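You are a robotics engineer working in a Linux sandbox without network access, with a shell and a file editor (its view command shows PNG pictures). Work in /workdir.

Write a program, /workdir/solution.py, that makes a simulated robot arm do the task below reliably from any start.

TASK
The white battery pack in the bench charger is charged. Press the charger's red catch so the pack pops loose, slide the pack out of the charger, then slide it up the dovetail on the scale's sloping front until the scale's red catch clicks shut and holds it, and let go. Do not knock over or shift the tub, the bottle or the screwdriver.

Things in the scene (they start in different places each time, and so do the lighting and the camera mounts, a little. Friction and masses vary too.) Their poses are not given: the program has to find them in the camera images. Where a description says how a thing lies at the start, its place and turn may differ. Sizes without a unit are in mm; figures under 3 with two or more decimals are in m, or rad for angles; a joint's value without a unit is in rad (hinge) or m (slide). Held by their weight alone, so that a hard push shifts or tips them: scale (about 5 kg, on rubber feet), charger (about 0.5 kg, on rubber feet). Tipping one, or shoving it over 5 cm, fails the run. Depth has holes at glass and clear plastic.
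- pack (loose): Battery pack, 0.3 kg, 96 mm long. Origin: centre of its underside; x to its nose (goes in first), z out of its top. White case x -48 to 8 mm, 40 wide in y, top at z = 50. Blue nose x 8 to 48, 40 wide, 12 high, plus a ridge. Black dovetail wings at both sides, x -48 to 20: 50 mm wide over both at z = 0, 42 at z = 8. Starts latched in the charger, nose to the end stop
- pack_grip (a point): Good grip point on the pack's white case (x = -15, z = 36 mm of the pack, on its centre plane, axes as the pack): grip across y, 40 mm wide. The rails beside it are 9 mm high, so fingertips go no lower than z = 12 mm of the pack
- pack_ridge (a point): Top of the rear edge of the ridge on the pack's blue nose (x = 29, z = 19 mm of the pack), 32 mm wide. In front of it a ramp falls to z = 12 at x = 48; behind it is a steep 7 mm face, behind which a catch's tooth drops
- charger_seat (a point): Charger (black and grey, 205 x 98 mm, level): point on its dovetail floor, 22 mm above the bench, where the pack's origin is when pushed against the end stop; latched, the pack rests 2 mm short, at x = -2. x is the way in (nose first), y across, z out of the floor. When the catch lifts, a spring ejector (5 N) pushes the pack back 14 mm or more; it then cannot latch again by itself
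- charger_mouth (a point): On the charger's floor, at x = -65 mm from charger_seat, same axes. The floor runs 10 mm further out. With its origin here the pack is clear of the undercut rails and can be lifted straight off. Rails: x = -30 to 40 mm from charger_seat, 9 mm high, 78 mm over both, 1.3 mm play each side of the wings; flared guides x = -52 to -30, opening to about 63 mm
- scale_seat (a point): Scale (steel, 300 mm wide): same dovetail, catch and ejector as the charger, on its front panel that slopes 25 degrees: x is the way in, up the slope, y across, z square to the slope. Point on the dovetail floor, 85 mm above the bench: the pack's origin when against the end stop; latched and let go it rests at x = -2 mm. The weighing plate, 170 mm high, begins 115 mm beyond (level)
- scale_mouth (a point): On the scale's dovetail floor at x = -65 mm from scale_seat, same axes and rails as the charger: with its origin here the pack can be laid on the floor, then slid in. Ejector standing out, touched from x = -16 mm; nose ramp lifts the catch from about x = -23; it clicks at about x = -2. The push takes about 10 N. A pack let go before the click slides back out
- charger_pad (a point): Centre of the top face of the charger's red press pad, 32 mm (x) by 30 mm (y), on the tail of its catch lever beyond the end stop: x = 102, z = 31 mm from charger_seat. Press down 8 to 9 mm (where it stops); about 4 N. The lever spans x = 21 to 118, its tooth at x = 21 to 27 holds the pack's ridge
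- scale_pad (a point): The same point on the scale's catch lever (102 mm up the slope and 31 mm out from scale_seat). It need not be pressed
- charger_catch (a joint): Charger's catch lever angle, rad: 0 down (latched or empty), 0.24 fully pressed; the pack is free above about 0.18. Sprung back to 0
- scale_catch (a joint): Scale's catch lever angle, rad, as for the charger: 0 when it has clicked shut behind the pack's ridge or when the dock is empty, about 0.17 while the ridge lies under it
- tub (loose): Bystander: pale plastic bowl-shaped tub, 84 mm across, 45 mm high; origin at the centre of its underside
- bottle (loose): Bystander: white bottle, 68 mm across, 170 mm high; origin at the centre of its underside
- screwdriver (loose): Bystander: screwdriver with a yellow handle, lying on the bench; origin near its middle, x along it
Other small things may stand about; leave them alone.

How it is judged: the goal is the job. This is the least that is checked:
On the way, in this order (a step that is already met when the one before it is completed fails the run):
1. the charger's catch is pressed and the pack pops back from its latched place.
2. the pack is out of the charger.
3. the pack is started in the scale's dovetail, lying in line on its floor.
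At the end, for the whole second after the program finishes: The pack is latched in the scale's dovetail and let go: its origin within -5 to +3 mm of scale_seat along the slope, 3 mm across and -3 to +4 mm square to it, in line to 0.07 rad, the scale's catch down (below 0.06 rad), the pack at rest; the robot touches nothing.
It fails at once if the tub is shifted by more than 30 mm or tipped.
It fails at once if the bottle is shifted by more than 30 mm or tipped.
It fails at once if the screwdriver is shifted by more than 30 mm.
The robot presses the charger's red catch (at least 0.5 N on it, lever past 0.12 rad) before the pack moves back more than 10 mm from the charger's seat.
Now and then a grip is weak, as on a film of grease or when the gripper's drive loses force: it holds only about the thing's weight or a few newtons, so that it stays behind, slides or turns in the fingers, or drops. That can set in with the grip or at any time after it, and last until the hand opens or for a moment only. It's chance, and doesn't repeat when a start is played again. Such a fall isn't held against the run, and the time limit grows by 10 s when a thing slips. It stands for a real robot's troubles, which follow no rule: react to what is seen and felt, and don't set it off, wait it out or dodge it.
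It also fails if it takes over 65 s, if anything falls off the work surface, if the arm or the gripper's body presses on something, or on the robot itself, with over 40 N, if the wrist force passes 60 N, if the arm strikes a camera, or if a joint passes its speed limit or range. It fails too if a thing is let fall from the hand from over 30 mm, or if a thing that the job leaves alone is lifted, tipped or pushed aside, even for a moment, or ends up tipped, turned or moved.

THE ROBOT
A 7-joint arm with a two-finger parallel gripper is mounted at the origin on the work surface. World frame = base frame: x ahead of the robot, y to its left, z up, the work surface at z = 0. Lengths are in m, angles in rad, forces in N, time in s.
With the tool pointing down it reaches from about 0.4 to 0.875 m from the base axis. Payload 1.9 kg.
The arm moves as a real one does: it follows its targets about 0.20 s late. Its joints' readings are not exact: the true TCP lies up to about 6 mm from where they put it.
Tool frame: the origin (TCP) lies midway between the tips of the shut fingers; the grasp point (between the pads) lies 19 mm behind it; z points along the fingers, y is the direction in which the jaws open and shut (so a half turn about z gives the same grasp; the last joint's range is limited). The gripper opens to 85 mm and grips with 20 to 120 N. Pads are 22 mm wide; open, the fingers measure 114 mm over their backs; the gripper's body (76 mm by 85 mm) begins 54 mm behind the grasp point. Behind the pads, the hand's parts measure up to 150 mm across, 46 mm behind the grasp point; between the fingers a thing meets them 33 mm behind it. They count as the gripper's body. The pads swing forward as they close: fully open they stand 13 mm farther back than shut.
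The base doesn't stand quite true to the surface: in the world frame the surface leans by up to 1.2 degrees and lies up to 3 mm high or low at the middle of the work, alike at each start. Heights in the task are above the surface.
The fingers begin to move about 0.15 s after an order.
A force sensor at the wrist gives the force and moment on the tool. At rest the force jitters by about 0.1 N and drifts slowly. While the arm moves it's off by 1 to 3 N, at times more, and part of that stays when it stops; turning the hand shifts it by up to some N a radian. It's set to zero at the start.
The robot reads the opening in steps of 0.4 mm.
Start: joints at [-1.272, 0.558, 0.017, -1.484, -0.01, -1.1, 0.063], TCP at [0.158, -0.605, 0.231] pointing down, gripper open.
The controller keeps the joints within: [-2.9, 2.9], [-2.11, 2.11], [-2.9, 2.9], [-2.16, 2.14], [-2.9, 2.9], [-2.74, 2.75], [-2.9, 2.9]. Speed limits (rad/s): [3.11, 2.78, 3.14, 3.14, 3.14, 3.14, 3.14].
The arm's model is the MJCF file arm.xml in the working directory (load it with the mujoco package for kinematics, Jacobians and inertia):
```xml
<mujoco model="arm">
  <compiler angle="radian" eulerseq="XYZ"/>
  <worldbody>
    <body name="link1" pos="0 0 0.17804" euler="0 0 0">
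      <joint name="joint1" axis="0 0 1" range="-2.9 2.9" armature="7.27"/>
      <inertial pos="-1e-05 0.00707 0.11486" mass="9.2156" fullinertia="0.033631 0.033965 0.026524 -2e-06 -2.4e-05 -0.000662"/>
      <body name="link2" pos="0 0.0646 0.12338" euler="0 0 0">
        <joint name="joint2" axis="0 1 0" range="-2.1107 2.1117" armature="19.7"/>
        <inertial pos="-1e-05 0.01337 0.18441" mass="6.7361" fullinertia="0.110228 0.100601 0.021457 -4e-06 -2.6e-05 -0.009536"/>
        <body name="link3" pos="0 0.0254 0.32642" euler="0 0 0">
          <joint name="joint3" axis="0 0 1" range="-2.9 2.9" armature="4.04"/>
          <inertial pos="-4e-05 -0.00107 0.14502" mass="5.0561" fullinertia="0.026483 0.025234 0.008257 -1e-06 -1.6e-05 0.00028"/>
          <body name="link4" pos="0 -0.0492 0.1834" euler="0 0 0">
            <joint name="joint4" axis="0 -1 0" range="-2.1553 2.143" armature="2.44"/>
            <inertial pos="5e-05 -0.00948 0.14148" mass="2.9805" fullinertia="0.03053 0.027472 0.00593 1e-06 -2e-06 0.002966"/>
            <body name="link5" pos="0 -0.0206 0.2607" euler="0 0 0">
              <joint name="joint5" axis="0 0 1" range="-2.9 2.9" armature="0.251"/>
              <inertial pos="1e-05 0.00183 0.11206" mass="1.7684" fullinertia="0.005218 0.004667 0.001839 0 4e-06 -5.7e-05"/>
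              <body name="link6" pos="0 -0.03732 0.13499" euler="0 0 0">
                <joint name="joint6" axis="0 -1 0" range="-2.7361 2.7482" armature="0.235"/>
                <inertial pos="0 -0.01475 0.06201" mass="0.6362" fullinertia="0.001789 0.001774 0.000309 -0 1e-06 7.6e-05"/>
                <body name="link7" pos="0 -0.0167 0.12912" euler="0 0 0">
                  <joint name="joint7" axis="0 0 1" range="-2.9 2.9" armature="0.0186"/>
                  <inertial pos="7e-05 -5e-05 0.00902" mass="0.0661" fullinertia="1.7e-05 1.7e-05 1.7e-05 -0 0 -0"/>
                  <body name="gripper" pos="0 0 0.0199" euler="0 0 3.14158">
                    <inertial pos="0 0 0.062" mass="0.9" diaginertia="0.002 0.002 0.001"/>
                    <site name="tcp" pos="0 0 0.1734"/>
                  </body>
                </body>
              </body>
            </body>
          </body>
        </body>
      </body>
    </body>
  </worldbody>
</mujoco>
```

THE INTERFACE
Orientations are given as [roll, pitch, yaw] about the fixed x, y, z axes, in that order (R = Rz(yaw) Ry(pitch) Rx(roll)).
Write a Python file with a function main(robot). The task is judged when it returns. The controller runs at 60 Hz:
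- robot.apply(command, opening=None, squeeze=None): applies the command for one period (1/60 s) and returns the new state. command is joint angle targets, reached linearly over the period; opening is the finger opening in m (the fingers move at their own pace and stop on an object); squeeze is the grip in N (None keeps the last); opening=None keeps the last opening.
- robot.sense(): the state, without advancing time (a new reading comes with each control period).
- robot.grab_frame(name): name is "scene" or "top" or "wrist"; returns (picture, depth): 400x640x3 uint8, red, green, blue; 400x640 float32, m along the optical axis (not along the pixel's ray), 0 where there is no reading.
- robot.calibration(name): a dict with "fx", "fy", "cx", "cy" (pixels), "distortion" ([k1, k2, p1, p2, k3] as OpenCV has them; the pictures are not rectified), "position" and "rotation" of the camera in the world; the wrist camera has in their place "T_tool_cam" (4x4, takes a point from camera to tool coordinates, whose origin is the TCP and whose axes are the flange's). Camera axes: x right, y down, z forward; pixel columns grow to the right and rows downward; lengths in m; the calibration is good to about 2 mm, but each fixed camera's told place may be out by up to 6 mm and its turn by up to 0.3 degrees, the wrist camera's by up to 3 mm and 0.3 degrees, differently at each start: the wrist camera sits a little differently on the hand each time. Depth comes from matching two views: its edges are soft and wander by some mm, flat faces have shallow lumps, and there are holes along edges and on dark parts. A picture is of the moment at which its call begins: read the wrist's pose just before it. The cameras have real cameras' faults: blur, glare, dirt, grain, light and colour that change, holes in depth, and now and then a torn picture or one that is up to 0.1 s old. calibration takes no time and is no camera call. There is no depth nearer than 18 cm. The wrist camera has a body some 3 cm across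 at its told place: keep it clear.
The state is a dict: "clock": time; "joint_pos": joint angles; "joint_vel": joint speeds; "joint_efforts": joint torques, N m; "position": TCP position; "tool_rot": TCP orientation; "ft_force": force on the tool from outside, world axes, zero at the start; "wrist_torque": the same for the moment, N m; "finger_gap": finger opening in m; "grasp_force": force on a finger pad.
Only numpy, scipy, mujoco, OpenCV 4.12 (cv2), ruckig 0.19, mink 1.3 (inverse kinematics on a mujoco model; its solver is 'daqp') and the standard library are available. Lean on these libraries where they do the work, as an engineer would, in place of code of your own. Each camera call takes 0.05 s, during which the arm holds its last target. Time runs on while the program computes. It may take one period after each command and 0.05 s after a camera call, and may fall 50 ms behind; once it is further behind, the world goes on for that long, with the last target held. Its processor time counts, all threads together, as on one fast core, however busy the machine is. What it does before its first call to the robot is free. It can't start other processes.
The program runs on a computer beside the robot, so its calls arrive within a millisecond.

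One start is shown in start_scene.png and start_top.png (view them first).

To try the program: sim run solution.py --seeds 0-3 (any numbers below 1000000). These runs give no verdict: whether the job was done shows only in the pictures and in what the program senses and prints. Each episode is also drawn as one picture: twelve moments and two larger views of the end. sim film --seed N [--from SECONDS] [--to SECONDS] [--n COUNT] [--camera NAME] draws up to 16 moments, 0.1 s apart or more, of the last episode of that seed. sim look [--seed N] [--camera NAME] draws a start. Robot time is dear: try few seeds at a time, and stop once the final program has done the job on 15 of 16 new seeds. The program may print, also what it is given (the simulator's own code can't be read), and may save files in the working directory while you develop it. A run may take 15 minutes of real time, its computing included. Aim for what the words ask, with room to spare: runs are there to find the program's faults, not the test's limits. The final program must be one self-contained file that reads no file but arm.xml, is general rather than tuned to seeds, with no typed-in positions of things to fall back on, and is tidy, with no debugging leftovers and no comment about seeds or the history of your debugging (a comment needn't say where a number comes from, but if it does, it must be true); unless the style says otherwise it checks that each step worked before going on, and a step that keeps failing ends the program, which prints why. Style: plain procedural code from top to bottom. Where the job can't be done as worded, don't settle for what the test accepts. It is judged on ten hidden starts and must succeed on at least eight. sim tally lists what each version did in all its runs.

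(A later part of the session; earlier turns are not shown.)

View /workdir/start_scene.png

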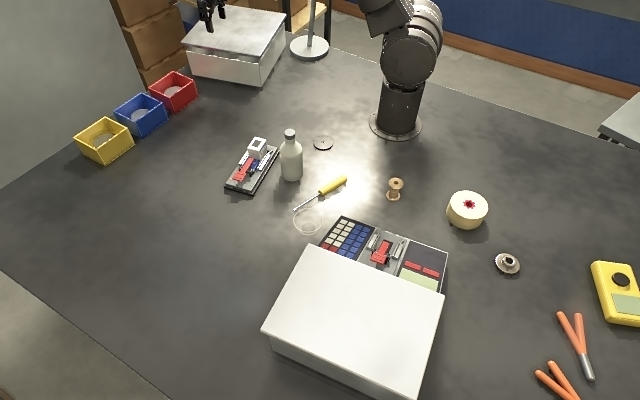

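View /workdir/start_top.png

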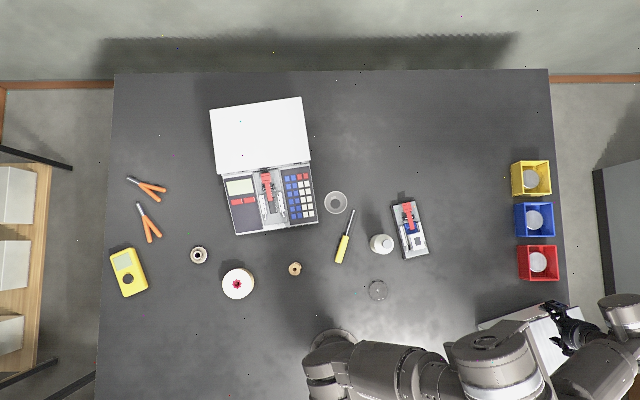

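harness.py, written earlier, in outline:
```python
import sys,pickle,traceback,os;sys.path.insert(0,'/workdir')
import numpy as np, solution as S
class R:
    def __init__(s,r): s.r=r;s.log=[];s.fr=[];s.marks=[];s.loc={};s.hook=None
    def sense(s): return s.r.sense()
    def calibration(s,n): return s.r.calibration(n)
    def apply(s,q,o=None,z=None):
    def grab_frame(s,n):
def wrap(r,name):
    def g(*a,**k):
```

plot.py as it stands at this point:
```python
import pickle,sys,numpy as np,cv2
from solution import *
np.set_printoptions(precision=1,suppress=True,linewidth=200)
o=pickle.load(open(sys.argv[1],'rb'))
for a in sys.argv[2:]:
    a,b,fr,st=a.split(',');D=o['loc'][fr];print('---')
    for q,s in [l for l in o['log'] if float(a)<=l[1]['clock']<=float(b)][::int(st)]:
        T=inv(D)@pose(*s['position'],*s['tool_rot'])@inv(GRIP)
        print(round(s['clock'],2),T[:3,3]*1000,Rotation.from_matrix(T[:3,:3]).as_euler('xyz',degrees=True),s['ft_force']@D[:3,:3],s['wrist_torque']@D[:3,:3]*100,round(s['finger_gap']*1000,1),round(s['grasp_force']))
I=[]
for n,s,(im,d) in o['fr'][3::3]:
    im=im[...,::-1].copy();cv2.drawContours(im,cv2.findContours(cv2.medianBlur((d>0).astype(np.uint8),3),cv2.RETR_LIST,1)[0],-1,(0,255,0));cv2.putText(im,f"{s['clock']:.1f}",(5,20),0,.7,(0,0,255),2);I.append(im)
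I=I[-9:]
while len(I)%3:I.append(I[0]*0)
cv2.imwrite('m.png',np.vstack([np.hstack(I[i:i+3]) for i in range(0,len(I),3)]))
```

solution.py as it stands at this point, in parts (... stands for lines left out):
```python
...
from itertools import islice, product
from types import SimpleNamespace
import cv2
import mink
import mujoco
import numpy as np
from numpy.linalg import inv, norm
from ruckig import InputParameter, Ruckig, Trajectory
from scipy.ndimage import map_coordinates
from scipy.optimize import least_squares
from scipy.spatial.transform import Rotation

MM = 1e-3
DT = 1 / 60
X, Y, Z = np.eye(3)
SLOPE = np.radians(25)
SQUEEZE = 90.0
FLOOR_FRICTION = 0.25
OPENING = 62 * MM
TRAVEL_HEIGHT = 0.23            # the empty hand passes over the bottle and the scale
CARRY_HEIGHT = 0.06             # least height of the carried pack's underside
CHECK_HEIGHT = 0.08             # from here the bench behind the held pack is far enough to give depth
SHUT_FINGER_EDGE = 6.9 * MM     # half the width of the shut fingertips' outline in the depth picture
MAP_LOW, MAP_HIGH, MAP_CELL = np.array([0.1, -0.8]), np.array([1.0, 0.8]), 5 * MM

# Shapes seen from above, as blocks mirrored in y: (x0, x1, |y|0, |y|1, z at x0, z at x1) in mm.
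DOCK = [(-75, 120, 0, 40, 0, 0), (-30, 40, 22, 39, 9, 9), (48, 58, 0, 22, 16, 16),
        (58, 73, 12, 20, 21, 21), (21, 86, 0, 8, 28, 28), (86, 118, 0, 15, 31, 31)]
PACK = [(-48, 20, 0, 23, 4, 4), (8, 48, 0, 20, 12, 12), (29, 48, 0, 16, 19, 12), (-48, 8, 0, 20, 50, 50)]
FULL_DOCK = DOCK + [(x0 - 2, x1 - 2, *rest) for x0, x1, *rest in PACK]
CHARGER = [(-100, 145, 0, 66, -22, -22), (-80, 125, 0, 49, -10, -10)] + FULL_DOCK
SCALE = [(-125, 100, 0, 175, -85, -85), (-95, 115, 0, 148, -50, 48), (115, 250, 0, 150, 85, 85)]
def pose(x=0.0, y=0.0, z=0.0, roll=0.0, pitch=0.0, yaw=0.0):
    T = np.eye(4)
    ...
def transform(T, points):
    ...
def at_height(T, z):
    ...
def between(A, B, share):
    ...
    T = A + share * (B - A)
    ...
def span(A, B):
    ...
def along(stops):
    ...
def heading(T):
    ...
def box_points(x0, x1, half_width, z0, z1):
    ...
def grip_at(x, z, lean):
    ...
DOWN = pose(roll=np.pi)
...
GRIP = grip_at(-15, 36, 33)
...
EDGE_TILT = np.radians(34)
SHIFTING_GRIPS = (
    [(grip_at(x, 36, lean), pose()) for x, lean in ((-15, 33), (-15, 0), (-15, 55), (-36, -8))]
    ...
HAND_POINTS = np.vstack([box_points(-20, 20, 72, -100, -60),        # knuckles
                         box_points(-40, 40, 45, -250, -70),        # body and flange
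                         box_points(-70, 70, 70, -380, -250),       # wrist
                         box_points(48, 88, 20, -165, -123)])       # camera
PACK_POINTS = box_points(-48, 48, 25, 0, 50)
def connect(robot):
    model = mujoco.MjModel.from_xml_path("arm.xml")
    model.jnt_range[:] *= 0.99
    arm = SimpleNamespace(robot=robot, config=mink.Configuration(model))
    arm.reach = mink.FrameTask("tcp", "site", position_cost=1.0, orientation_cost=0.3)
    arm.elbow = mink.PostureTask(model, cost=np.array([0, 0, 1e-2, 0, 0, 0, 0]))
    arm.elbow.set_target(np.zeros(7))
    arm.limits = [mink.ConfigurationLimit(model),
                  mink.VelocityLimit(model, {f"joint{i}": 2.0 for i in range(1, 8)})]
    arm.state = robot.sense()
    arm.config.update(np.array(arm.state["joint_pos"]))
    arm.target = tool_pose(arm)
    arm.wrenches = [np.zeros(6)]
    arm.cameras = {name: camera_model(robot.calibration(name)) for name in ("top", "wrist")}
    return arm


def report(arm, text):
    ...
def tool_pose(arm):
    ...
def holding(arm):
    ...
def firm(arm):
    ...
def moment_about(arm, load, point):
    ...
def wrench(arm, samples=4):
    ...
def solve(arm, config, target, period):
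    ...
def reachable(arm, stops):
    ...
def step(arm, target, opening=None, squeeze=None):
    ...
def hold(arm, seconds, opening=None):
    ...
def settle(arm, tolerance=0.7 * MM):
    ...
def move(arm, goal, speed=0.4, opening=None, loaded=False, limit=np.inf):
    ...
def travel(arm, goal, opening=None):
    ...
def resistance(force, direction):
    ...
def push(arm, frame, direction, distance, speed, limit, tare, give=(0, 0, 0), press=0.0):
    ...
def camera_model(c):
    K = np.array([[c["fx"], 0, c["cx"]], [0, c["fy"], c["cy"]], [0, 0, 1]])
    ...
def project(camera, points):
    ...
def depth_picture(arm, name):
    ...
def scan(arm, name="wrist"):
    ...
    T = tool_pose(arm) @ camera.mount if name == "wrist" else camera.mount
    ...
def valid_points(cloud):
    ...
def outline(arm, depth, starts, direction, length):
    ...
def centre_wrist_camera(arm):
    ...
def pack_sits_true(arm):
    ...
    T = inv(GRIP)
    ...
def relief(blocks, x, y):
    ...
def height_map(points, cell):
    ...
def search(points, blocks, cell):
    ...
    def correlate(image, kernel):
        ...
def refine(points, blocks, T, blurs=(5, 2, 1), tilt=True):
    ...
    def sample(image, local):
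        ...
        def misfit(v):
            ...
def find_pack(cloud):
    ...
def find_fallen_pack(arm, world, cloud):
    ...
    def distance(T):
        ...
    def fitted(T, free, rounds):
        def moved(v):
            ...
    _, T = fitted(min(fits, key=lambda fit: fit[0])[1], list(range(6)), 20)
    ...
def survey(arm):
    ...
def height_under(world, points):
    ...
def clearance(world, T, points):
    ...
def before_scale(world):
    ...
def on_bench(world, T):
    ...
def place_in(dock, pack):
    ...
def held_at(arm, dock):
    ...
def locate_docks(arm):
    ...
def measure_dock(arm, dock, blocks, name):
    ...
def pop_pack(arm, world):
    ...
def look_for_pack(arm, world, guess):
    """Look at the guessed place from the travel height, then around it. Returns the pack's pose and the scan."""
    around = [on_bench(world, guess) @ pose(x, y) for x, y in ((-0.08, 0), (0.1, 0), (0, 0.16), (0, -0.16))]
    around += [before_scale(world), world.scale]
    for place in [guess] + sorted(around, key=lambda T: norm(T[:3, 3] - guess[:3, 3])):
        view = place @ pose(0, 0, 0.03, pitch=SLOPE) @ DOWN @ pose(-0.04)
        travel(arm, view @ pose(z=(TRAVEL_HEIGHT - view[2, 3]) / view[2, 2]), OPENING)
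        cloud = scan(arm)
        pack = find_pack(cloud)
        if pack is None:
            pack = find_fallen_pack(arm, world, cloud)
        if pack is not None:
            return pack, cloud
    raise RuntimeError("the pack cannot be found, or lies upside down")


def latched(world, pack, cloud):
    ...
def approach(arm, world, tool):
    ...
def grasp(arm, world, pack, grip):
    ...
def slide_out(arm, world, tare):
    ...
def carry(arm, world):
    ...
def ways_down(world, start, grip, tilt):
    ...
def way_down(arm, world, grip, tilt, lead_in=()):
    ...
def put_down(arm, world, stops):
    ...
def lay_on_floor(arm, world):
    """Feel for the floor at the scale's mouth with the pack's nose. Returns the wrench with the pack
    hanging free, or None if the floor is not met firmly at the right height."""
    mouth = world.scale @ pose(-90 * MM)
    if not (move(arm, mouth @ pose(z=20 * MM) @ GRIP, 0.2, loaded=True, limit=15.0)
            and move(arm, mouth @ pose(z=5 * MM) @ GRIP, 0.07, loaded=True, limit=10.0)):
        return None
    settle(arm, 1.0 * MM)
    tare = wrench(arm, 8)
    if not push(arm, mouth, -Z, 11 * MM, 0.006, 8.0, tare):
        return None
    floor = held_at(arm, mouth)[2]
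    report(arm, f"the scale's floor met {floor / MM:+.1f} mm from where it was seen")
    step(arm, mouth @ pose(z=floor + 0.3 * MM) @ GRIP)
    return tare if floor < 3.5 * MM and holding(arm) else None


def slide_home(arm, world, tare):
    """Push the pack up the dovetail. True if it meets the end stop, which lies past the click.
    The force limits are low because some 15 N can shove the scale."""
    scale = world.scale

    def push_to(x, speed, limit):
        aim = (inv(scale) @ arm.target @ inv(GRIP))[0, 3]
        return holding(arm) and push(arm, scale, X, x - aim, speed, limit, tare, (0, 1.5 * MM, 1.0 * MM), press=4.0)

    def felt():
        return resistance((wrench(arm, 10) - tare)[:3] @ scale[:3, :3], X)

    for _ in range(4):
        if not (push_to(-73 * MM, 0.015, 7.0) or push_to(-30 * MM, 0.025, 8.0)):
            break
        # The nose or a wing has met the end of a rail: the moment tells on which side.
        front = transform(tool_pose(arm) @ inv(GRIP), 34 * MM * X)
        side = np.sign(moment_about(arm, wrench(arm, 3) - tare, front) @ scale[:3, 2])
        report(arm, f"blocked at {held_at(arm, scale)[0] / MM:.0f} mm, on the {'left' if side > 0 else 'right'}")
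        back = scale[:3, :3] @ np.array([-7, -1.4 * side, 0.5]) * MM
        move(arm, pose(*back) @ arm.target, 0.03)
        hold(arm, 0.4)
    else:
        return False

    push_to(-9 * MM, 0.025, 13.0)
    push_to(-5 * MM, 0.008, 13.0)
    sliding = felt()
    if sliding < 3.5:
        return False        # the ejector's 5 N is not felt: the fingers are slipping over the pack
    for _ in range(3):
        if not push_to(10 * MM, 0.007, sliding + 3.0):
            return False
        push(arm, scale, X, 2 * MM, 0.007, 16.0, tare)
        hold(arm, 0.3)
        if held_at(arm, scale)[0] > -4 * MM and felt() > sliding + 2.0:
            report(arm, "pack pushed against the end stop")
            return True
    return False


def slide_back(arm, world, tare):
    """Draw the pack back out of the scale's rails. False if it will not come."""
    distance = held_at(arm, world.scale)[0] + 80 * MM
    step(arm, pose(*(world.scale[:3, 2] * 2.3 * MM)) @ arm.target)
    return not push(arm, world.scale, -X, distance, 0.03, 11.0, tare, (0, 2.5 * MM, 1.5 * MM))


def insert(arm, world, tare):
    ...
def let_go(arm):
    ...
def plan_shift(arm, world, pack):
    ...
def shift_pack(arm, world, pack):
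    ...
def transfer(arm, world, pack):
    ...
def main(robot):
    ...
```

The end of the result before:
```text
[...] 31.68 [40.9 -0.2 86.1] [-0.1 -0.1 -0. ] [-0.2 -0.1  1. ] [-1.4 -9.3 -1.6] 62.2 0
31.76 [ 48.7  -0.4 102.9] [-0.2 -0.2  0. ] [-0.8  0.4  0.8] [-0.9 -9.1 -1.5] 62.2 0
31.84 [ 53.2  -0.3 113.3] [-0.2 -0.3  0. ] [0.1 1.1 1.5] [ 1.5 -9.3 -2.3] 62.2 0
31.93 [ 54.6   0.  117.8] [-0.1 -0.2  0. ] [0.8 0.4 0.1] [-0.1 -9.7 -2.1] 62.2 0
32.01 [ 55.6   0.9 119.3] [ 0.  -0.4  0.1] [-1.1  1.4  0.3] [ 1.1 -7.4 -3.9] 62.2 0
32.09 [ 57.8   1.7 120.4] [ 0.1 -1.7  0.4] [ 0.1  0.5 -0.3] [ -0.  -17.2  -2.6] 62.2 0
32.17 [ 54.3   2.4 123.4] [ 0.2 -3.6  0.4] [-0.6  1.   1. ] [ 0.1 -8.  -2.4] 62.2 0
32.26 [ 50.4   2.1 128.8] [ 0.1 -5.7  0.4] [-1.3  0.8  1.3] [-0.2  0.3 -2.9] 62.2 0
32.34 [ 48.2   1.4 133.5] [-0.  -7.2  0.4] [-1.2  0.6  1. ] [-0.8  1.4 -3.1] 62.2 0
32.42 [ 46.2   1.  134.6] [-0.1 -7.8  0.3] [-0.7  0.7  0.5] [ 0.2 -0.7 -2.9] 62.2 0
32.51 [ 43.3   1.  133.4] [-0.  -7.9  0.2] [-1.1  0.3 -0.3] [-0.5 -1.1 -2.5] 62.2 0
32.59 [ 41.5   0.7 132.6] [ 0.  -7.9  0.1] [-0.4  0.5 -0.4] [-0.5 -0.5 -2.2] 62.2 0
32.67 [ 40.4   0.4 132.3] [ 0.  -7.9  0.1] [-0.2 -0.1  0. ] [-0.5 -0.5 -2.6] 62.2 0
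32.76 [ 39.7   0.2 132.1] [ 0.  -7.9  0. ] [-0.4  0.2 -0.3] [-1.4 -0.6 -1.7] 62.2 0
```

```bash
cd /workdir && sim film --seed 113 --from 25.4 --to 31.4 --n 16 --camera wrist; ls -t pics | head -3; python - <<'E'
import cv2,numpy as np,glob,os
a=cv2.imread('pics/part_5_113.png');b=cv2.imread(sorted(glob.glob('pics/part_*_113.png'),key=os.path.getmtime)[-1])
def t(im,i): 
    r,c=divmod(i,4);x=im[r*225:(r+1)*225,c*300:(c+1)*300];return cv2.resize(x[:,80:220],None,fx=2,fy=2,interpolation=cv2.INTER_CUBIC)
rows=[np.hstack([t(a,i) for i in (2,3,4,5,6,7)]),np.hstack([t(a,i) for i in (8,9,10,11,12,13)]),np.hstack([t(b,i) for i in (3,6,7,9,11,13)])]
m=np.vstack(rows)
for k in range(3):
  for y in (74,208,322): cv2.line(m,(0,k*450+y),(m.shape[1],k*450+y),(0,255,0),1)
cv2.imwrite('m.png',m)
E
```

View /workdir/m.png

```text
picture: /workdir/pics/part_6_113.png
part_6_113.png
film_66_113.png
film_65_113.png
```

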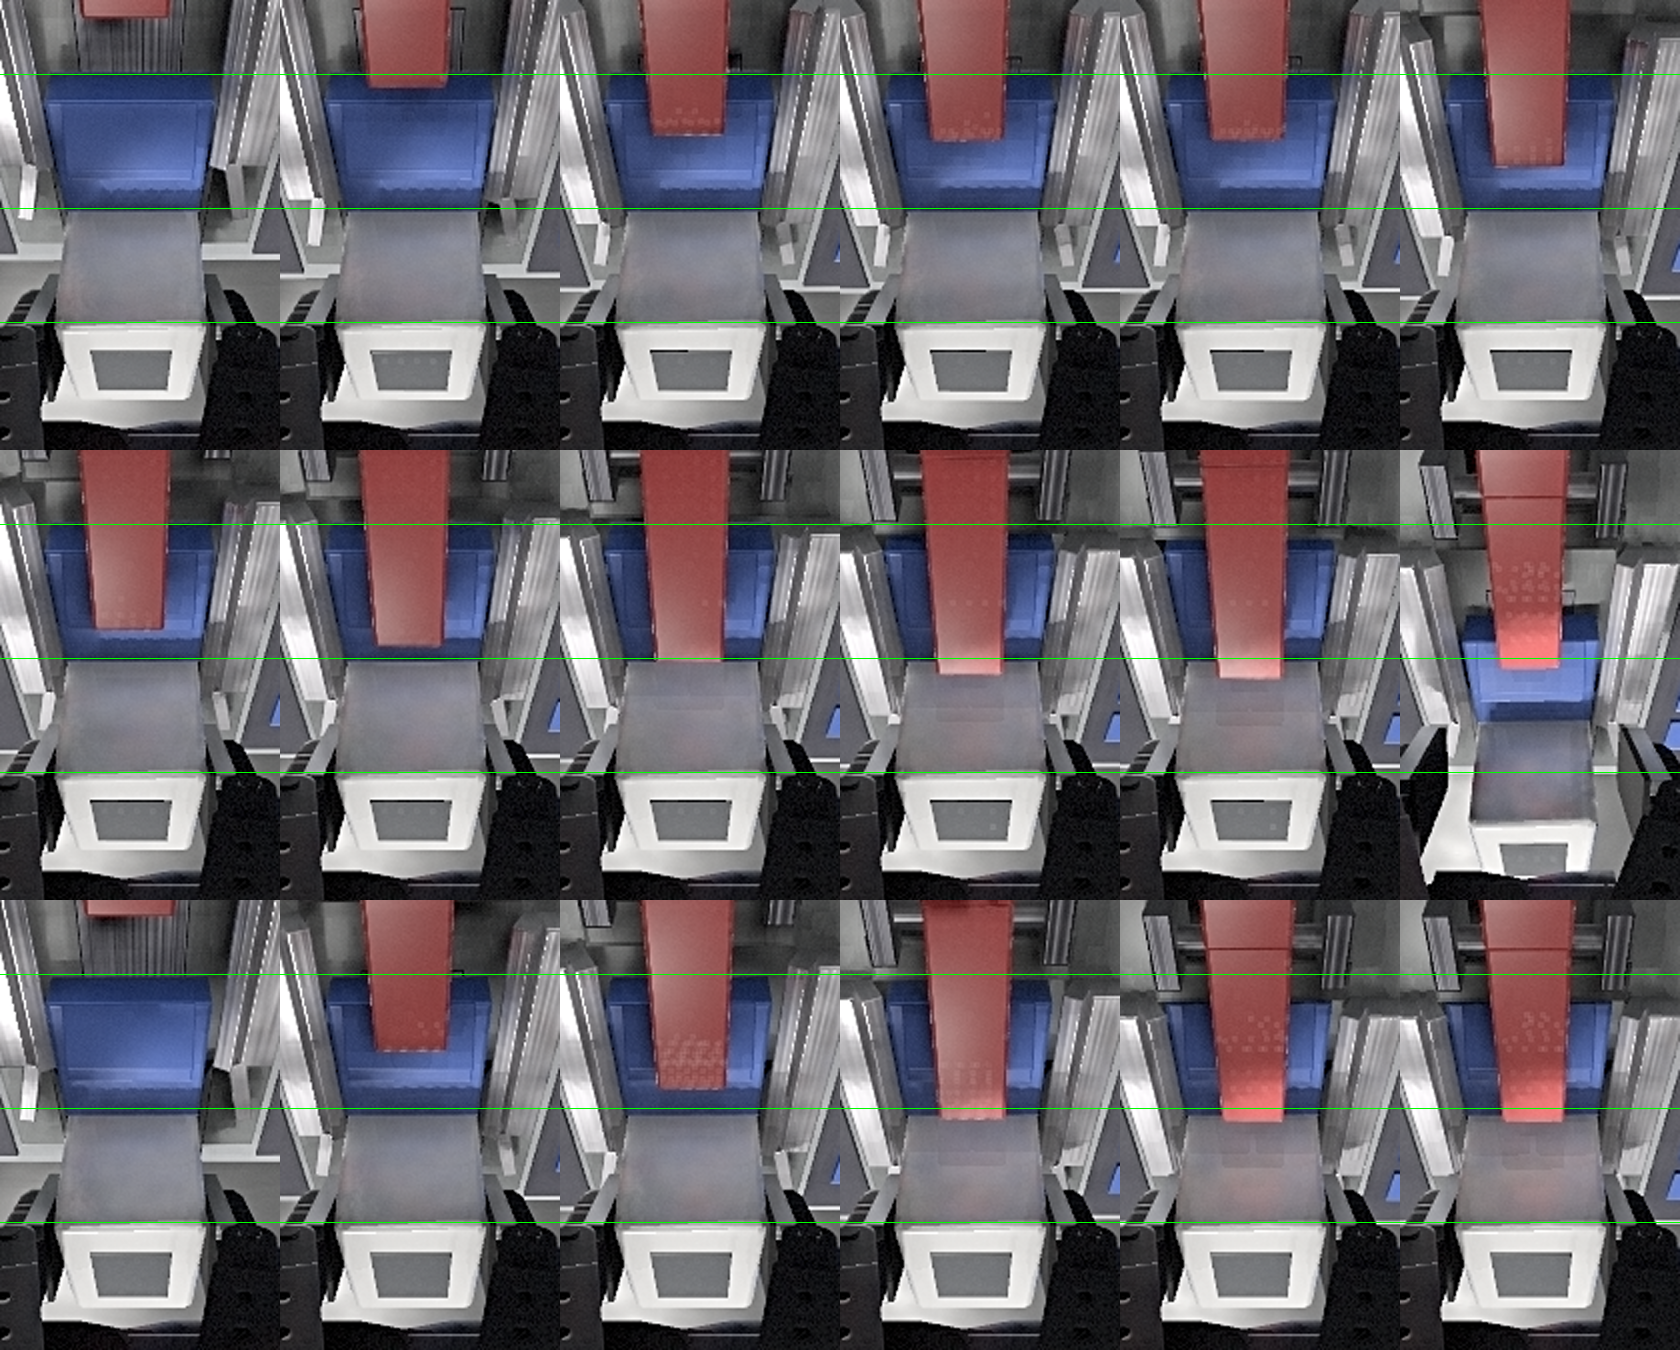

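```bash
cd /workdir && cat > st.py <<'E'
import pickle,glob,os,sys,numpy as np
from solution import *
np.set_printoptions(precision=1,suppress=True,linewidth=220)
for f in sorted(glob.glob('d/r_*.pkl'),key=os.path.getmtime)[-int(sys.argv[1]):]:
    o=pickle.load(open(f,'rb'));D=o['loc'].get('scale')
    lays=[m for m in o['marks'] if m[0]=='lay_on_floor']
    for m in o['marks']:
        if m[0]!='slide_home' or not lays: continue
        lay=[l for l in lays if l[2]<=m[1]]
        if not lay: continue
        lay=lay[-1]
        L=[l[1] for l in o['log'][lay[1]:m[2]]]
        T=np.array([inv(D)@pose(*s['position'],*s['tool_rot'])@inv(GRIP) for s in L])
        W=np.array([np.r_[s['ft_force']@D[:3,:3],s['wrist_torque']@D[:3,:3]] for s in L])
        n=lay[2]-lay[1];tare=W[n-35:n-20].mean(0);W-=tare
        fl=(GRIP@np.r_[0,0,-.173,1])[:3]
        out=f'{f} sc {D[:2,3]*1e3} floor {T[n-1,2,3]*1e3:4.1f} |'
        for a,b in((-91,-88),(-72,-64),(-56,-50),(-42,-32),(-10,-5)):
            k=(T[:,0,3]>a*MM)&(T[:,0,3]<b*MM)&(np.arange(len(T))>=n-1)
            if a==-91: k=(np.arange(len(T))>=n)&(np.arange(len(T))<n+6)
            if not k.any(): continue
            w=W[k].mean(0);xc=fl[0]+(-fl[2]*w[0]-w[4])/w[2]
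            out+=f' dz{(T[k,2,3].mean()-T[n-1,2,3])*1e3:4.1f} Fz{w[2]:5.1f} xc{np.clip(xc*1e3,-99,99):4.0f} |'
        print(out,f'Fx {w[0]:.1f}')
E
python st.py 70
```

```text
d/r_12384.pkl sc [619.3 199.9] floor -0.9 | dz-0.1 Fz 15.4 xc  18 | dz 0.5 Fz  2.1 xc  34 | dz 0.6 Fz  6.4 xc  30 | dz 0.7 Fz  7.3 xc  20 | dz 1.3 Fz  6.6 xc  23 | Fx -8.6
d/r_15555.pkl sc [ 556.5 -356. ] floor  0.8 | dz-0.1 Fz 16.1 xc   4 | dz 0.5 Fz  0.4 xc -74 | dz 0.6 Fz  2.9 xc -54 | dz 0.7 Fz  7.6 xc -48 | dz 0.9 Fz  5.2 xc -15 | Fx -7.8
```

```bash
cd /workdir && ls -lt d | head -30; ls d | wc -l; df -h . | tail -1
```

```text
total 334732
-rw-r--r-- 1 agent agent 40816362 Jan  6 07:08 r_15555.pkl
-rw-r--r-- 1 agent agent 40689296 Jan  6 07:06 r_13939.pkl
-rw-r--r-- 1 agent agent 35072246 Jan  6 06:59 r_14214.pkl
-rw-r--r-- 1 agent agent 52425075 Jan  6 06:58 r_12384.pkl
-rw-r--r-- 1 agent agent 25658089 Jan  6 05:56 p1_191.pkl
-rw-r--r-- 1 agent agent 25611506 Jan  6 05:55 p1_-240.pkl
-rw-r--r-- 1 agent agent 25676558 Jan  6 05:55 p1_329.pkl
-rw-r--r-- 1 agent agent 16130554 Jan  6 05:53 s4.pkl
-rw-r--r-- 1 agent agent 16130554 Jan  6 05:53 s5.pkl
-rw-r--r-- 1 agent agent 16130554 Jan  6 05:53 s0.pkl
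-rw-r--r-- 1 agent agent 16130554 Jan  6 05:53 s1.pkl
-rw-r--r-- 1 agent agent 16130554 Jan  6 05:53 s3.pkl
-rw-r--r-- 1 agent agent 16130554 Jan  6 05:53 s2.pkl
13
/dev/vda        252G  2.9G   79G   4% /
```

```bash
cd /workdir && python - <<'E'
s=open('solution.py').read()
def rep(a,b):
    global s
    assert s.count(a)==1,a
    s=s.replace(a,b)
rep('''OPENING = 62 * MM
''','''OPENING = 62 * MM
NOSE_DIP = np.radians(0.7)      # a nose that rides off the floor would butt against the catch's tooth
''')
rep('''    model.jnt_range[:] *= 0.99
''','''    model.jnt_range[:] *= 0.99
    model.jnt_range[3, 1] = -0.35       # the elbow stays bent, so that it cannot flip down to the bench
''')
rep('''    around = [on_bench(world, guess) @ pose(x, y) for x, y in ((-0.08, 0), (0.1, 0), (0, 0.16), (0, -0.16))]
    around += [before_scale(world), world.scale]
    for place in [guess] + sorted(around, key=lambda T: norm(T[:3, 3] - guess[:3, 3])):
        view = place @ pose(0, 0, 0.03, pitch=SLOPE) @ DOWN @ pose(-0.04)
        travel(arm, view @ pose(z=(TRAVEL_HEIGHT - view[2, 3]) / view[2, 2]), OPENING)
''','''    if place_in(world.scale, guess) is None:
        centre = on_bench(world, guess)
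        around = [before_scale(world), world.scale]
    else:
        centre = before_scale(world)        # a pack that the catch does not hold slides down to here
        around = [centre]
    around += [centre @ pose(x, y) for x, y in ((-0.08, 0), (0.1, 0), (0, 0.16), (0, -0.16))]
    for place in [guess] + sorted(around, key=lambda T: norm(T[:3, 3] - centre[:3, 3])):
        view = place @ pose(0, 0, 0.03, pitch=SLOPE) @ DOWN @ pose(-0.04)
        view = view @ pose(z=(TRAVEL_HEIGHT - view[2, 3]) / view[2, 2])
        if not reachable(arm, [at_height(arm.target, TRAVEL_HEIGHT), view]):
            continue
        travel(arm, view, OPENING)
''')
rep('''    mouth = world.scale @ pose(-90 * MM)
    if not (move(arm, mouth @ pose(z=20 * MM) @ GRIP, 0.2, loaded=True, limit=15.0)
            and move(arm, mouth @ pose(z=5 * MM) @ GRIP, 0.07, loaded=True, limit=10.0)):
''','''    mouth = world.scale @ pose(-90 * MM)
    dipped = pose(48 * MM, pitch=NOSE_DIP) @ pose(-48 * MM) @ GRIP
    if not (move(arm, mouth @ pose(z=20 * MM) @ dipped, 0.2, loaded=True, limit=15.0)
            and move(arm, mouth @ pose(z=5 * MM) @ dipped, 0.07, loaded=True, limit=10.0)):
''')
rep('''    floor = held_at(arm, mouth)[2]
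''','''    floor = (inv(mouth) @ tool_pose(arm) @ inv(dipped))[2, 3]
''')
rep('''pose(z=floor + 0.3 * MM) @ GRIP)''','''pose(z=floor + 0.3 * MM) @ dipped)''')
rep('''    """Push the pack up the dovetail. True if it meets the end stop, which lies past the click.
''','''    """Push the pack up the dovetail to the end stop, which lies past the click. True if the catch holds it.
''')
rep('''push_to(-30 * MM, 0.025, 8.0)):
            break
        # The nose or a wing has met the end of a rail: the moment tells on which side.
        front = transform(tool_pose(arm) @ inv(GRIP), 34 * MM * X)
        side = np.sign(moment_about(arm, wrench(arm, 3) - tare, front) @ scale[:3, 2])
        report(arm, f"blocked at {held_at(arm, scale)[0] / MM:.0f} mm, on the {'left' if side > 0 else 'right'}")
        back = scale[:3, :3] @ np.array([-7, -1.4 * side, 0.5]) * MM
        move(arm, pose(*back) @ arm.target, 0.03)
''','''push_to(-19 * MM, 0.025, 8.0)):
            break
        x = held_at(arm, scale)[0]
        if x > -35 * MM:
            report(arm, f"blocked at {x / MM:.0f} mm, by the catch's tooth")
            change = pose(-55 * MM, pitch=NOSE_DIP) @ pose(48 * MM, 0, 0.5 * MM)
        else:
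            # The nose or a wing has met the end of a rail: the moment tells on which side.
            front = transform(tool_pose(arm) @ inv(GRIP), 34 * MM * X)
            side = np.sign(moment_about(arm, wrench(arm, 3) - tare, front) @ scale[:3, 2])
            report(arm, f"blocked at {x / MM:.0f} mm, on the {'left' if side > 0 else 'right'}")
            change = pose(-7 * MM, -1.4 * MM * side, 0.5 * MM)
        move(arm, arm.target @ inv(GRIP) @ change @ GRIP, 0.03)
''')
rep('''            report(arm, "pack pushed against the end stop")
            return True
    return False
''','''            report(arm, "pack pushed against the end stop")
            return caught(arm, world, tare)
    return False


def caught(arm, world, tare):
    """Tug the pack back from the end stop. True if the catch stops it; otherwise the ejector sends it on."""
    start = held_at(arm, world.scale)[0]
    step(arm, pose(*(world.scale[:3, 2] * 1.0 * MM)) @ arm.target)
    stopped = push(arm, world.scale, -X, 12 * MM, 0.01, 3.0, tare, (0, 1.5 * MM, 1.5 * MM))
    return stopped and held_at(arm, world.scale)[0] > start - 4.5 * MM
''')
open('solution.py','w').write(s)
E
cat > i_up.py <<'E'
import sys;sys.path.insert(0,'/workdir')
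import harness, inj, solution as S, numpy as np
def main(robot):
    def up(f,*a):
        d=S.NOSE_DIP;S.NOSE_DIP=np.radians(-0.8);o=f(*a);S.NOSE_DIP=d;return o
    harness.main(robot,lambda r:inj.once('lay_on_floor',up))
E
sim run harness.py --seeds 107 | tee o1.txt; sim run i_up.py --seeds 113 | tee o2.txt; python st.py 2
```

```text
seed 107: ran (35.87 s, 1.65 s of it while the program computed)
  peaks (forces smoothed over 0.04 s; joint_speed as a share of its limit): {'wrist_N': 15.86, 'joint_speed': 0.43}
  printed:
      4.0 s  scale measured, 85% of the points fit
      6.8 s  charger measured, 87% of the points fit
          [locate_docks 1.7-6.8 peak 7 N ]
     12.4 s  pack popped loose
          [pop_pack 7.0-12.4 peak 16 N [-43.5  -0.4  -0.1  -0.3  -0.2  -0. ]]
          [grasp 12.6-15.7 peak 10 N ]
          [slide_out 15.8-17.3 peak 9 N ]
     17.3 s  carrying it 60 mm above the bench
          [carry 17.4-20.9 peak 7 N ]
     24.7 s  the scale's floor met -0.8 mm from where it was seen
          [lay_on_floor 21.3-24.7 peak 10 N ]
     30.9 s  pack pushed against the end stop
          [slide_home 24.8-32.0 peak 16 N ]
          [look_for_pack 32.5-34.3 peak 3 N [-0.2  0.6 -0.5  0.   0.5  0. ]]
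     34.3 s  done: the pack is latched in the scale
    d/r_17761.pkl
seed 107 drawn, picture: /workdir/pics/film_67_107.png
1 run
seed 113: ran (42.1 s, 0.9 s of it while the program computed)
  peaks (forces smoothed over 0.04 s; joint_speed as a share of its limit): {'wrist_N': 27.52, 'joint_speed': 0.41}
  printed:
      3.1 s  scale measured, 85% of the points fit
      6.0 s  charger measured, 86% of the points fit
          [locate_docks 1.0-6.0 peak 6 N ]
     11.9 s  pack popped loose
          [pop_pack 6.2-11.9 peak 17 N [-39.8   0.4  -2.5   0.2  -0.1   0.3]]
          [grasp 12.1-15.2 peak 7 N ]
          [slide_out 15.3-15.3 peak 1 N ]
     15.3 s  the pack did not come with the hand
          [look_for_pack 15.7-17.6 peak 3 N [-111.8  551.9  -19.4   -6.1   24.4  -13.7]]
          [grasp 17.7-21.6 peak 8 N ]
          [slide_out 21.6-23.3 peak 4 N ]
     23.3 s  carrying it 60 mm above the bench
          [carry 23.3-27.3 peak 6 N ]
     30.8 s  the scale's floor met +1.2 mm from where it was seen
          [lay_on_floor 27.8-30.8 peak 11 N ]
     36.9 s  pack pushed against the end stop
          [slide_home 30.8-38.1 peak 27 N ]
     38.1 s  the pack did not go home
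          [slide_back 38.1-38.3 peak 28 N ]
          [look_for_pack 38.8-40.5 peak 4 N [-0.1 -0.1 -0.9  0.2  0.2 -0.4]]
     40.5 s  done: the pack is latched in the scale
    d/r_19424.pkl
seed 113 drawn, picture: /workdir/pics/film_68_113.png
1 run
d/r_17761.pkl sc [ 606.5 -235.8] floor -0.2 | dz-0.1 Fz 15.7 xc  27 | dz 0.5 Fz  1.7 xc  71 | dz 0.5 Fz  4.1 xc  31 | dz 0.5 Fz  4.6 xc  44 | dz 0.9 Fz  5.4 xc  54 | Fx -9.3
d/r_19424.pkl sc [ 556.5 -355.9] floor  0.5 | dz-0.0 Fz 15.4 xc   7 | dz 0.8 Fz  7.1 xc  -9 | dz 1.1 Fz  8.6 xc -36 | dz 1.4 Fz  8.1 xc -54 | dz 1.6 Fz  4.0 xc -99 | Fx -8.4
```

```bash
cd /workdir && python plot.py d/r_17761.pkl 30.6,32.5,scale,3; python plot.py d/r_19424.pkl 14.6,15.4,charger,4 33.2,35.2,scale,5 36.6,38.9,scale,3
```

```text
---
30.6 [ 0.2 -0.3  0.9] [ 0.1  1.2 -0. ] [-14.2  -3.8   2.1] [-87.3 203.3  64.7] 39.0 91
30.65 [ 0.2 -0.3  0.9] [ 0.1  1.2 -0. ] [-14.2  -3.7   2. ] [-86.7 201.7  65.5] 39.0 91
30.7 [ 0.2 -0.3  0.9] [ 0.1  1.2 -0. ] [-14.2  -3.7   2.1] [-86.7 202.1  65.4] 39.0 91
30.75 [ 0.2 -0.3  0.9] [ 0.1  1.2 -0. ] [-14.3  -3.8   2. ] [-86.3 202.5  65. ] 39.0 91
30.8 [ 0.2 -0.3  0.9] [ 0.1  1.2 -0. ] [-14.2  -3.8   2. ] [-87.  201.9  64.9] 39.0 91
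30.85 [ 0.1 -0.3  0.9] [ 0.1  1.2 -0. ] [-14.2  -3.8   2.1] [-87.  203.   64.6] 39.0 91
30.9 [ 0.2 -0.3  0.9] [ 0.1  1.2 -0. ] [-14.2  -3.9   2.1] [-86.9 202.8  64.7] 39.0 91
30.95 [ 0.2 -0.3  0.9] [ 0.1  1.2 -0. ] [-14.2  -3.8   2.1] [-87.4 203.2  64.8] 39.0 91
31.0 [ 0.2 -0.3  0.9] [ 0.1  1.2 -0. ] [-14.2  -3.8   2.1] [-87.5 202.6  65. ] 39.0 91
31.05 [ 0.2 -0.3  0.9] [ 0.1  1.2 -0. ] [-14.2  -3.8   2.1] [-87.8 202.8  64.9] 39.0 91
31.1 [ 0.2 -0.3  0.9] [ 0.1  1.2 -0. ] [-14.2  -3.8   2.1] [-87.  202.   65.2] 39.0 91
31.15 [ 0.2 -0.3  0.9] [ 0.1  1.2 -0. ] [-14.1  -3.8   2.1] [-87.8 202.2  65.5] 39.0 91
31.2 [ 0.1 -0.3  0.9] [ 0.1  1.2 -0. ] [-14.2  -3.8   2.1] [-87.4 202.8  64.7] 39.0 91
31.25 [ 0.2 -0.3  0.9] [ 0.1  1.2 -0. ] [-14.3  -3.8   2. ] [-86.4 202.7  64.6] 39.0 91
31.3 [ 0.2 -0.3  0.9] [ 0.1  1.2 -0. ] [-14.2  -3.7   2.1] [-87.3 202.   64.5] 39.0 91
31.35 [ 0.2 -0.3  0.9] [ 0.1  1.2 -0. ] [-14.7  -3.5   2.8] [-83.  216.7  63.5] 39.0 91
31.4 [ 0.1 -0.2  0.7] [ 0.1  1.1 -0. ] [-11.   -3.2   7.9] [-72.  192.3  45.6] 39.0 92
31.45 [-0.1 -0.2  0.4] [ 0.1  1.1 -0. ] [-8.5 -3.  12.5] [-62.6 166.   33. ] 39.0 93
31.5 [-0.2 -0.3  0.3] [ 0.1  1.1 -0. ] [-5.3  0.8 14.9] [  7.7 126.7   5.6] 39.0 93
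31.55 [-0.2 -0.3  0.3] [ 0.1  1.  -0. ] [-4.7  0.7 13.8] [  6.  108.7   3.7] 39.0 93
31.6 [-0.2 -0.3  0.3] [ 0.   0.9 -0. ] [-3.8 -0.  12.3] [-4.4 87.6  4.3] 39.0 93
31.65 [-0.2 -0.3  0.2] [ 0.   0.9 -0. ] [-3.  -0.7 11.3] [-11.5  73.3   6.3] 39.0 93
31.7 [-0.3 -0.3  0.2] [ 0.   0.8 -0. ] [-1.6 -1.5 11.3] [-22.1  49.2   9.5] 39.0 93
31.75 [-0.3 -0.3  0.2] [0.  0.8 0. ] [-0.  -2.1 11.3] [-28.7  30.2  12.7] 39.0 93
31.8 [-0.3 -0.3  0.2] [-0.   0.7  0. ] [ 1.3 -2.7 11.3] [-33.   16.5  15.3] 39.0 93
31.85 [-0.2 -0.3  0.2] [-0.   0.6  0. ] [ 2.8 -3.2 11.4] [-37.    2.9  17.5] 39.0 94
31.9 [-0.2 -0.2  0.2] [-0.   0.6  0. ] [ 4.6 -3.7 11.4] [-43.3 -10.4  19.6] 39.0 94
31.95 [-0.3 -0.3  0.2] [-0.1  0.5  0. ] [ 6.2 -4.  11.3] [-49.6 -24.6  22.3] 39.0 94
32.0 [-0.3 -0.2  0.2] [-0.1  0.5  0.1] [ 7.6 -4.4 11.5] [-54.1 -37.5  24.2] 39.0 94
32.05 [-0.2 -0.2  0.2] [-0.1  0.4  0.1] [ 6.9 -4.8  8.6] [-62.9 -44.3  29. ] 39.0 93
32.1 [-0.2 -0.2  0.2] [-0.1  0.4  0.1] [ 6.6 -4.6  8.5] [-62.8 -44.8  28.6] 39.0 93
32.15 [-0.4 -0.   0.2] [-0.   0.4  0.1] [ 3.5 -2.9 -2.1] [-33.6 -47.8  21.9] 40.2 1
32.2 [-1.6  0.3  0.8] [0.  0.7 0. ] [ 1.  -0.3  0.3] [-3.5 -7.1  2. ] 47.4 0
32.25 [-1.7  0.4  1.2] [0.  0.8 0. ] [ 0.3  0.4 -0.2] [ 0.4 -9.4 -0.1] 54.6 0
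32.3 [-1.1  0.2  1.3] [0.  0.7 0. ] [ 0.5  0.5 -0.2] [ -1.4 -10.7  -0.2] 61.0 0
32.35 [-0.7  0.1  1.5] [0.  0.7 0. ] [ 0.3  0.2 -0.1] [-2.1 -9.9  1.4] 62.2 0
32.4 [-0.5  0.1  1.6] [0.  0.7 0. ] [0.2 0.3 0. ] [ -1.9 -10.4   1.2] 62.2 0
32.45 [-0.5  0.1  1.7] [0.  0.7 0. ] [0.3 0.3 0.1] [ -1.6 -10.1  -0.3] 62.2 0
32.5 [-0.5  0.1  1.7] [0.  0.7 0. ] [ 0.3  0.3 -0. ] [-1.3 -9.8  0.5] 62.2 0
---
14.6 [-40.    0.3  -0.2] [0.  0.  0.1] [-0.2 -0.   0.1] [ -0.  -36.7  -1.5] 62.2 0
14.67 [-40.    0.3  -0.2] [0.  0.  0.1] [-0.4 -0.1 -0.1] [  0.4 -38.2  -1.4] 58.4 0
14.73 [-40.    0.3  -0.2] [0.  0.  0.1] [-0.2 -0.1 -0.1] [ -0.1 -37.9  -1.5] 48.9 0
14.8 [-40.1   0.3  -0.1] [0.  0.  0.1] [-1.4 -2.8  6.6] [-36.9  23.6  23.4] 39.8 26
14.87 [-40.    0.4  -0.1] [0.1 0.  0.1] [-0.3  0.2 -1. ] [ -0.7 -42.8  -2.6] 39.8 25
14.93 [-40.    0.4  -0.1] [0.1 0.  0.1] [-0.1  0.   0.7] [ -1.6 -33.   -2.8] 39.4 37
15.0 [-40.    0.4  -0. ] [0. 0. 0.] [0.6 0.1 3.5] [  1.3 -18.   -0.9] 39.4 49
15.07 [-40.    0.4  -0.1] [0. 0. 0.] [0.2 0.1 0.4] [  0.2 -38.   -1.8] 39.8 27
15.13 [-40.    0.4  -0.1] [0. 0. 0.] [-0.4 -0.1 -1.3] [  1.7 -49.2  -2.4] 39.8 19
15.2 [-40.    0.4  -0.1] [0. 0. 0.] [-0.4 -0.  -1.3] [  2.8 -49.5  -0.5] 39.8 18
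15.27 [-40.    0.4  -0.1] [0. 0. 0.] [-0.4  0.1 -1.1] [  4.9 -46.7  -1.9] 39.8 18
15.33 [-40.    0.4  -0.1] [0. 0. 0.] [-0.4  0.1 -1.2] [  1.9 -47.6  -1.3] 39.8 18
15.4 [-40.    0.4  -0. ] [0. 0. 0.] [-0.7 -0.1 -1.5] [  0.3 -46.6  -0.4] 39.8 18
---
33.2 [-45.9  -0.    1.8] [ 0.  -0.7  0. ] [-4.4 -2.5  4.8] [-28.4 128.4  14.2] 38.7 91
33.28 [-43.7  -0.2   1.8] [ 0.  -0.7  0.1] [-3.6 -1.1  4.4] [ -5.  109.    3.6] 38.7 91
33.37 [-41.6  -0.1   1.9] [ 0.  -0.8  0. ] [-4.6 -1.4  5.6] [-26.  132.4  14.9] 38.7 91
33.45 [-39.5  -0.1   1.9] [ 0.  -0.8  0. ] [-4.  -1.3  5.4] [-24.5 128.2  12.3] 38.7 91
33.53 [-37.5  -0.1   2. ] [ 0.  -0.8  0. ] [-4.5 -1.8  5.7] [-25.1 130.6  12.8] 38.7 91
33.62 [-35.4  -0.1   2. ] [ 0.  -0.8  0. ] [-4.8 -1.9  4.9] [-25.6 131.8  14.1] 38.7 91
33.7 [-33.4  -0.1   2. ] [ 0.  -0.7  0. ] [-4.7 -1.1  5.3] [-25.4 133.3  13. ] 38.7 91
33.78 [-31.3  -0.2   2. ] [ 0.  -0.7  0. ] [-4.4 -1.8  5.2] [-26.  134.8  13.9] 38.7 91
33.87 [-29.2  -0.2   2.1] [ 0.  -0.7  0. ] [-4.2 -1.4  5.4] [-25.7 137.1  12.3] 38.7 91
33.95 [-27.1  -0.1   2.1] [ 0.  -0.7  0. ] [-4.6 -1.7  5.1] [-25.5 138.5  13.9] 38.7 91
34.03 [-25.1  -0.2   2.2] [ 0.  -0.7  0. ] [-4.5 -1.   5.5] [-25.9 137.5  12.8] 38.7 91
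34.12 [-23.   -0.1   2.2] [ 0.  -0.7  0. ] [-4.5 -1.4  4.9] [-24.8 135.   13.4] 38.7 91
34.2 [-21.1  -0.    2.1] [ 0.  -0.7  0. ] [-6.1 -2.1  2.7] [-32.5 150.1  17.4] 38.7 91
34.28 [-19.3  -0.    2.1] [ 0.  -0.7  0. ] [-5.9 -1.6  2.6] [-31.8 154.4  17.9] 38.7 91
34.37 [-17.2   0.    2.1] [ 0.  -0.7  0. ] [-5.  -2.2  3. ] [-29.5 155.   16.8] 38.7 91
34.45 [-15.1   0.    2.2] [ 0.  -0.7  0. ] [-5.5 -2.3  3. ] [-27.7 154.4  16.7] 38.7 91
34.53 [-13.5   0.1   2.2] [ 0.  -0.6 -0. ] [-10.   -3.5   0.3] [-56.4 179.9  25.3] 38.7 91
34.62 [-12.3   0.1   2.1] [ 0.1 -0.6 -0. ] [-10.1  -2.    1.5] [-40.9 195.7  20.6] 38.7 91
34.7 [-11.2   0.1   2.1] [ 0.1 -0.5 -0. ] [-9.8 -1.8  1.5] [-31.5 200.5  17.5] 38.7 91
34.78 [-10.2   0.1   2.1] [ 0.1 -0.5  0. ] [-9.6 -1.6  0.5] [-24.5 194.2  15.7] 38.7 91
34.87 [-9.4  0.1  2.1] [ 0.1 -0.5  0. ] [-9.8 -1.5  0.3] [-21.5 189.4  13.7] 38.7 91
34.95 [-8.7  0.2  2.1] [ 0.1 -0.5 -0. ] [-10.6  -3.    1.5] [-50.7 210.1  26.3] 38.7 91
35.03 [-8.1  0.2  2.1] [ 0.1 -0.5 -0. ] [-10.4  -2.2   1.1] [-42.1 204.6  23.5] 38.7 91
35.12 [-7.4  0.2  2.1] [ 0.1 -0.5 -0. ] [-10.3  -2.3   1.2] [-41.2 205.6  23.2] 38.7 91
35.2 [-6.8  0.2  2.1] [ 0.1 -0.5 -0. ] [-10.3  -2.    2. ] [-37.2 204.6  23.5] 38.7 91
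---
36.6 [0.2 0.3 2.1] [ 0.1 -0.5 -0.1] [-13.1  -2.9   2.5] [-54.6 245.8  36.7] 38.7 91
36.65 [0.2 0.3 2.1] [ 0.1 -0.5 -0.1] [-13.1  -2.9   2.5] [-54.8 245.5  36.4] 38.7 91
36.7 [0.2 0.3 2.1] [ 0.1 -0.5 -0.1] [-13.   -3.    2.6] [-54.8 245.7  36.7] 38.7 91
36.75 [0.2 0.2 2.1] [ 0.1 -0.5 -0.1] [-13.   -3.    2.6] [-55.  245.5  36.3] 38.7 91
36.8 [0.2 0.3 2.1] [ 0.1 -0.5 -0.1] [-13.   -2.9   2.6] [-54.7 245.6  36.6] 38.7 91
36.85 [0.2 0.2 2.1] [ 0.1 -0.5 -0.1] [-13.1  -2.8   2.5] [-54.9 245.9  36.2] 38.7 91
36.9 [0.2 0.3 2.1] [ 0.1 -0.5 -0.1] [-13.1  -2.9   2.6] [-54.7 244.3  36. ] 38.7 91
36.95 [0.2 0.3 2.1] [ 0.1 -0.5 -0.1] [-13.   -2.9   2.6] [-54.8 245.5  36.2] 38.7 91
37.0 [0.2 0.3 2.1] [ 0.1 -0.5 -0.1] [-13.1  -2.9   2.4] [-54.5 245.5  35.9] 38.7 91
37.05 [0.2 0.3 2.1] [ 0.1 -0.5 -0.1] [-13.2  -2.9   2.5] [-54.9 246.   36.1] 38.7 91
37.1 [0.2 0.3 2.1] [ 0.1 -0.5 -0.1] [-13.1  -3.    2.5] [-54.5 245.4  35.8] 38.7 91
37.15 [0.2 0.2 2.1] [ 0.1 -0.5 -0.1] [-13.1  -3.    2.5] [-54.9 246.   36.7] 38.7 91
37.2 [0.2 0.2 2.1] [ 0.1 -0.5 -0.1] [-13.1  -2.8   2.6] [-55.  244.8  37.1] 38.7 91
37.25 [0.2 0.2 2.1] [ 0.1 -0.5 -0.1] [-13.   -2.9   2.6] [-54.  245.2  36.1] 38.7 91
37.3 [0.2 0.3 2.1] [ 0.1 -0.5 -0.1] [-13.1  -2.9   2.5] [-54.8 245.4  35.7] 38.7 91
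37.35 [0.2 0.2 2.1] [ 0.1 -0.5 -0.1] [-13.1  -2.9   2.5] [-54.7 245.7  36.1] 38.7 91
37.4 [0.2 0.3 2.2] [ 0.1 -0.5 -0.1] [-13.2  -2.8   2.5] [-54.8 245.3  36.7] 38.7 91
37.45 [0.2 0.3 2.1] [ 0.1 -0.5 -0.1] [-10.   -2.4   9.4] [-43.1 263.4  26.8] 38.7 92
37.5 [0.1 0.2 2. ] [ 0.1 -0.5 -0. ] [-5.  -2.3 17.5] [-31.  277.6  16.1] 38.7 93
37.55 [0.1 0.3 1.9] [ 0.1 -0.5 -0. ] [-3.  -2.3 20.6] [-26.5 287.2  14.6] 38.7 94
37.6 [0.2 0.3 2. ] [ 0.1 -0.6 -0. ] [-2.7 -3.1 19.6] [-35.3 278.1  17.9] 38.7 94
37.65 [0.2 0.3 2. ] [ 0.  -0.6 -0. ] [-1.6 -3.8 19.6] [-47.4 266.8  21.5] 38.7 94
37.7 [0.2 0.3 2. ] [ 0.  -0.7  0. ] [-0.9 -4.6 19.7] [-58.6 258.1  27.6] 38.7 94
37.75 [0.2 0.3 2.1] [-0.  -0.7  0. ] [ 0.1 -5.4 20.4] [-69.5 250.7  35.1] 38.7 94
37.8 [0.2 0.3 2.1] [-0.  -0.8  0. ] [ 1.4 -6.1 20.8] [-81.  243.9  41. ] 38.7 94
37.85 [0.2 0.4 2.1] [-0.  -0.8  0.1] [ 2.3 -6.7 21.5] [-95.3 237.2  44.6] 38.7 94
37.9 [0.2 0.4 2.1] [-0.  -0.9  0.1] [ 3.1 -7.3 22.2] [-106.6  229.2   48.1] 38.7 94
37.95 [0.1 0.5 2.1] [-0.1 -0.9  0.1] [ 4.1 -7.8 22.7] [-117.1  222.9   52.5] 38.7 94
38.0 [0.2 0.4 2.2] [-0.1 -0.9  0.1] [ 5.2 -8.4 23.4] [-128.6  215.4   56.3] 38.7 95
38.05 [0.1 0.5 2.2] [-0.1 -1.   0.2] [ 6.3 -9.1 23.8] [-140.6  208.4   59.7] 38.7 95
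38.1 [0.1 0.5 2.2] [-0.1 -1.   0.2] [ 7.3 -9.6 24.4] [-151.1  201.8   63.6] 38.7 95
38.15 [0.1 0.5 2.3] [-0.1 -1.1  0.2] [  8.3 -10.3  24.2] [-164.3  188.6   66.8] 38.7 95
38.2 [0.1 0.5 2.3] [-0.1 -1.1  0.2] [11.  -6.7 18.3] [-106.4   94.1   29. ] 38.7 95
38.25 [0.  0.4 2.5] [-0.2 -1.2  0.2] [14.  -5.2 14. ] [-75.3   0.2   2.4] 38.7 94
38.3 [-0.1  0.4  2.6] [-0.2 -1.4  0.3] [17.3 -4.7 11.9] [-62.1 -73.3  -3.7] 38.7 94
38.35 [-0.1  0.2  2.8] [-0.2 -1.4  0.3] [14.  -3.6  2.4] [ -63.6 -135.3   21.7] 38.7 93
38.4 [-0.1  0.2  2.9] [-0.2 -1.4  0.3] [14.1 -5.   0.3] [ -93.5 -153.4   36.2] 38.7 93
38.45 [-0.1  0.2  3.3] [-0.2 -1.3  0.3] [ 2.1 -2.8 -4.5] [-53.1 -72.3  26.2] 40.2 4
38.5 [-1.2  1.   4.9] [ 0.  -0.9  0.1] [-0.6  0.8  0.3] [ 3.3 -6.  -5.5] 47.0 0
38.55 [-0.5  0.7  5.5] [ 0.  -0.9  0.1] [0.  0.4 0.3] [  0.9 -10.1  -3.1] 54.6 0
38.6 [0.2 0.3 5.7] [-0.  -0.9  0.1] [-0.  -0.2  0.1] [-2.7 -9.  -1.6] 61.0 0
38.65 [0.5 0.2 5.9] [-0.  -0.9  0.1] [-0.5 -0.3  0.5] [-1.6 -8.8 -2. ] 62.2 0
38.7 [0.6 0.2 6. ] [ 0.  -0.9  0.1] [-0.3  0.2 -0. ] [-0.3 -9.8 -4.6] 62.2 0
38.75 [0.6 0.2 6.1] [ 0.  -0.9  0.1] [-0.5 -0.  -0. ] [-1.1 -9.2 -3.6] 62.2 0
38.8 [0.6 0.1 6.1] [ 0.  -0.8  0.1] [-0.6  0.   0.1] [-2.2 -9.4 -3.2] 62.2 0
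38.85 [0.6 0.2 6.2] [ 0.  -0.8  0.1] [-0.5  0.1  0. ] [-1.5 -8.5 -3. ] 62.2 0
38.9 [0.6 0.5 6.2] [ 0.  -0.8  0. ] [-0.2  0.3  0.2] [-0.8 -9.8 -2.3] 62.2 0
```

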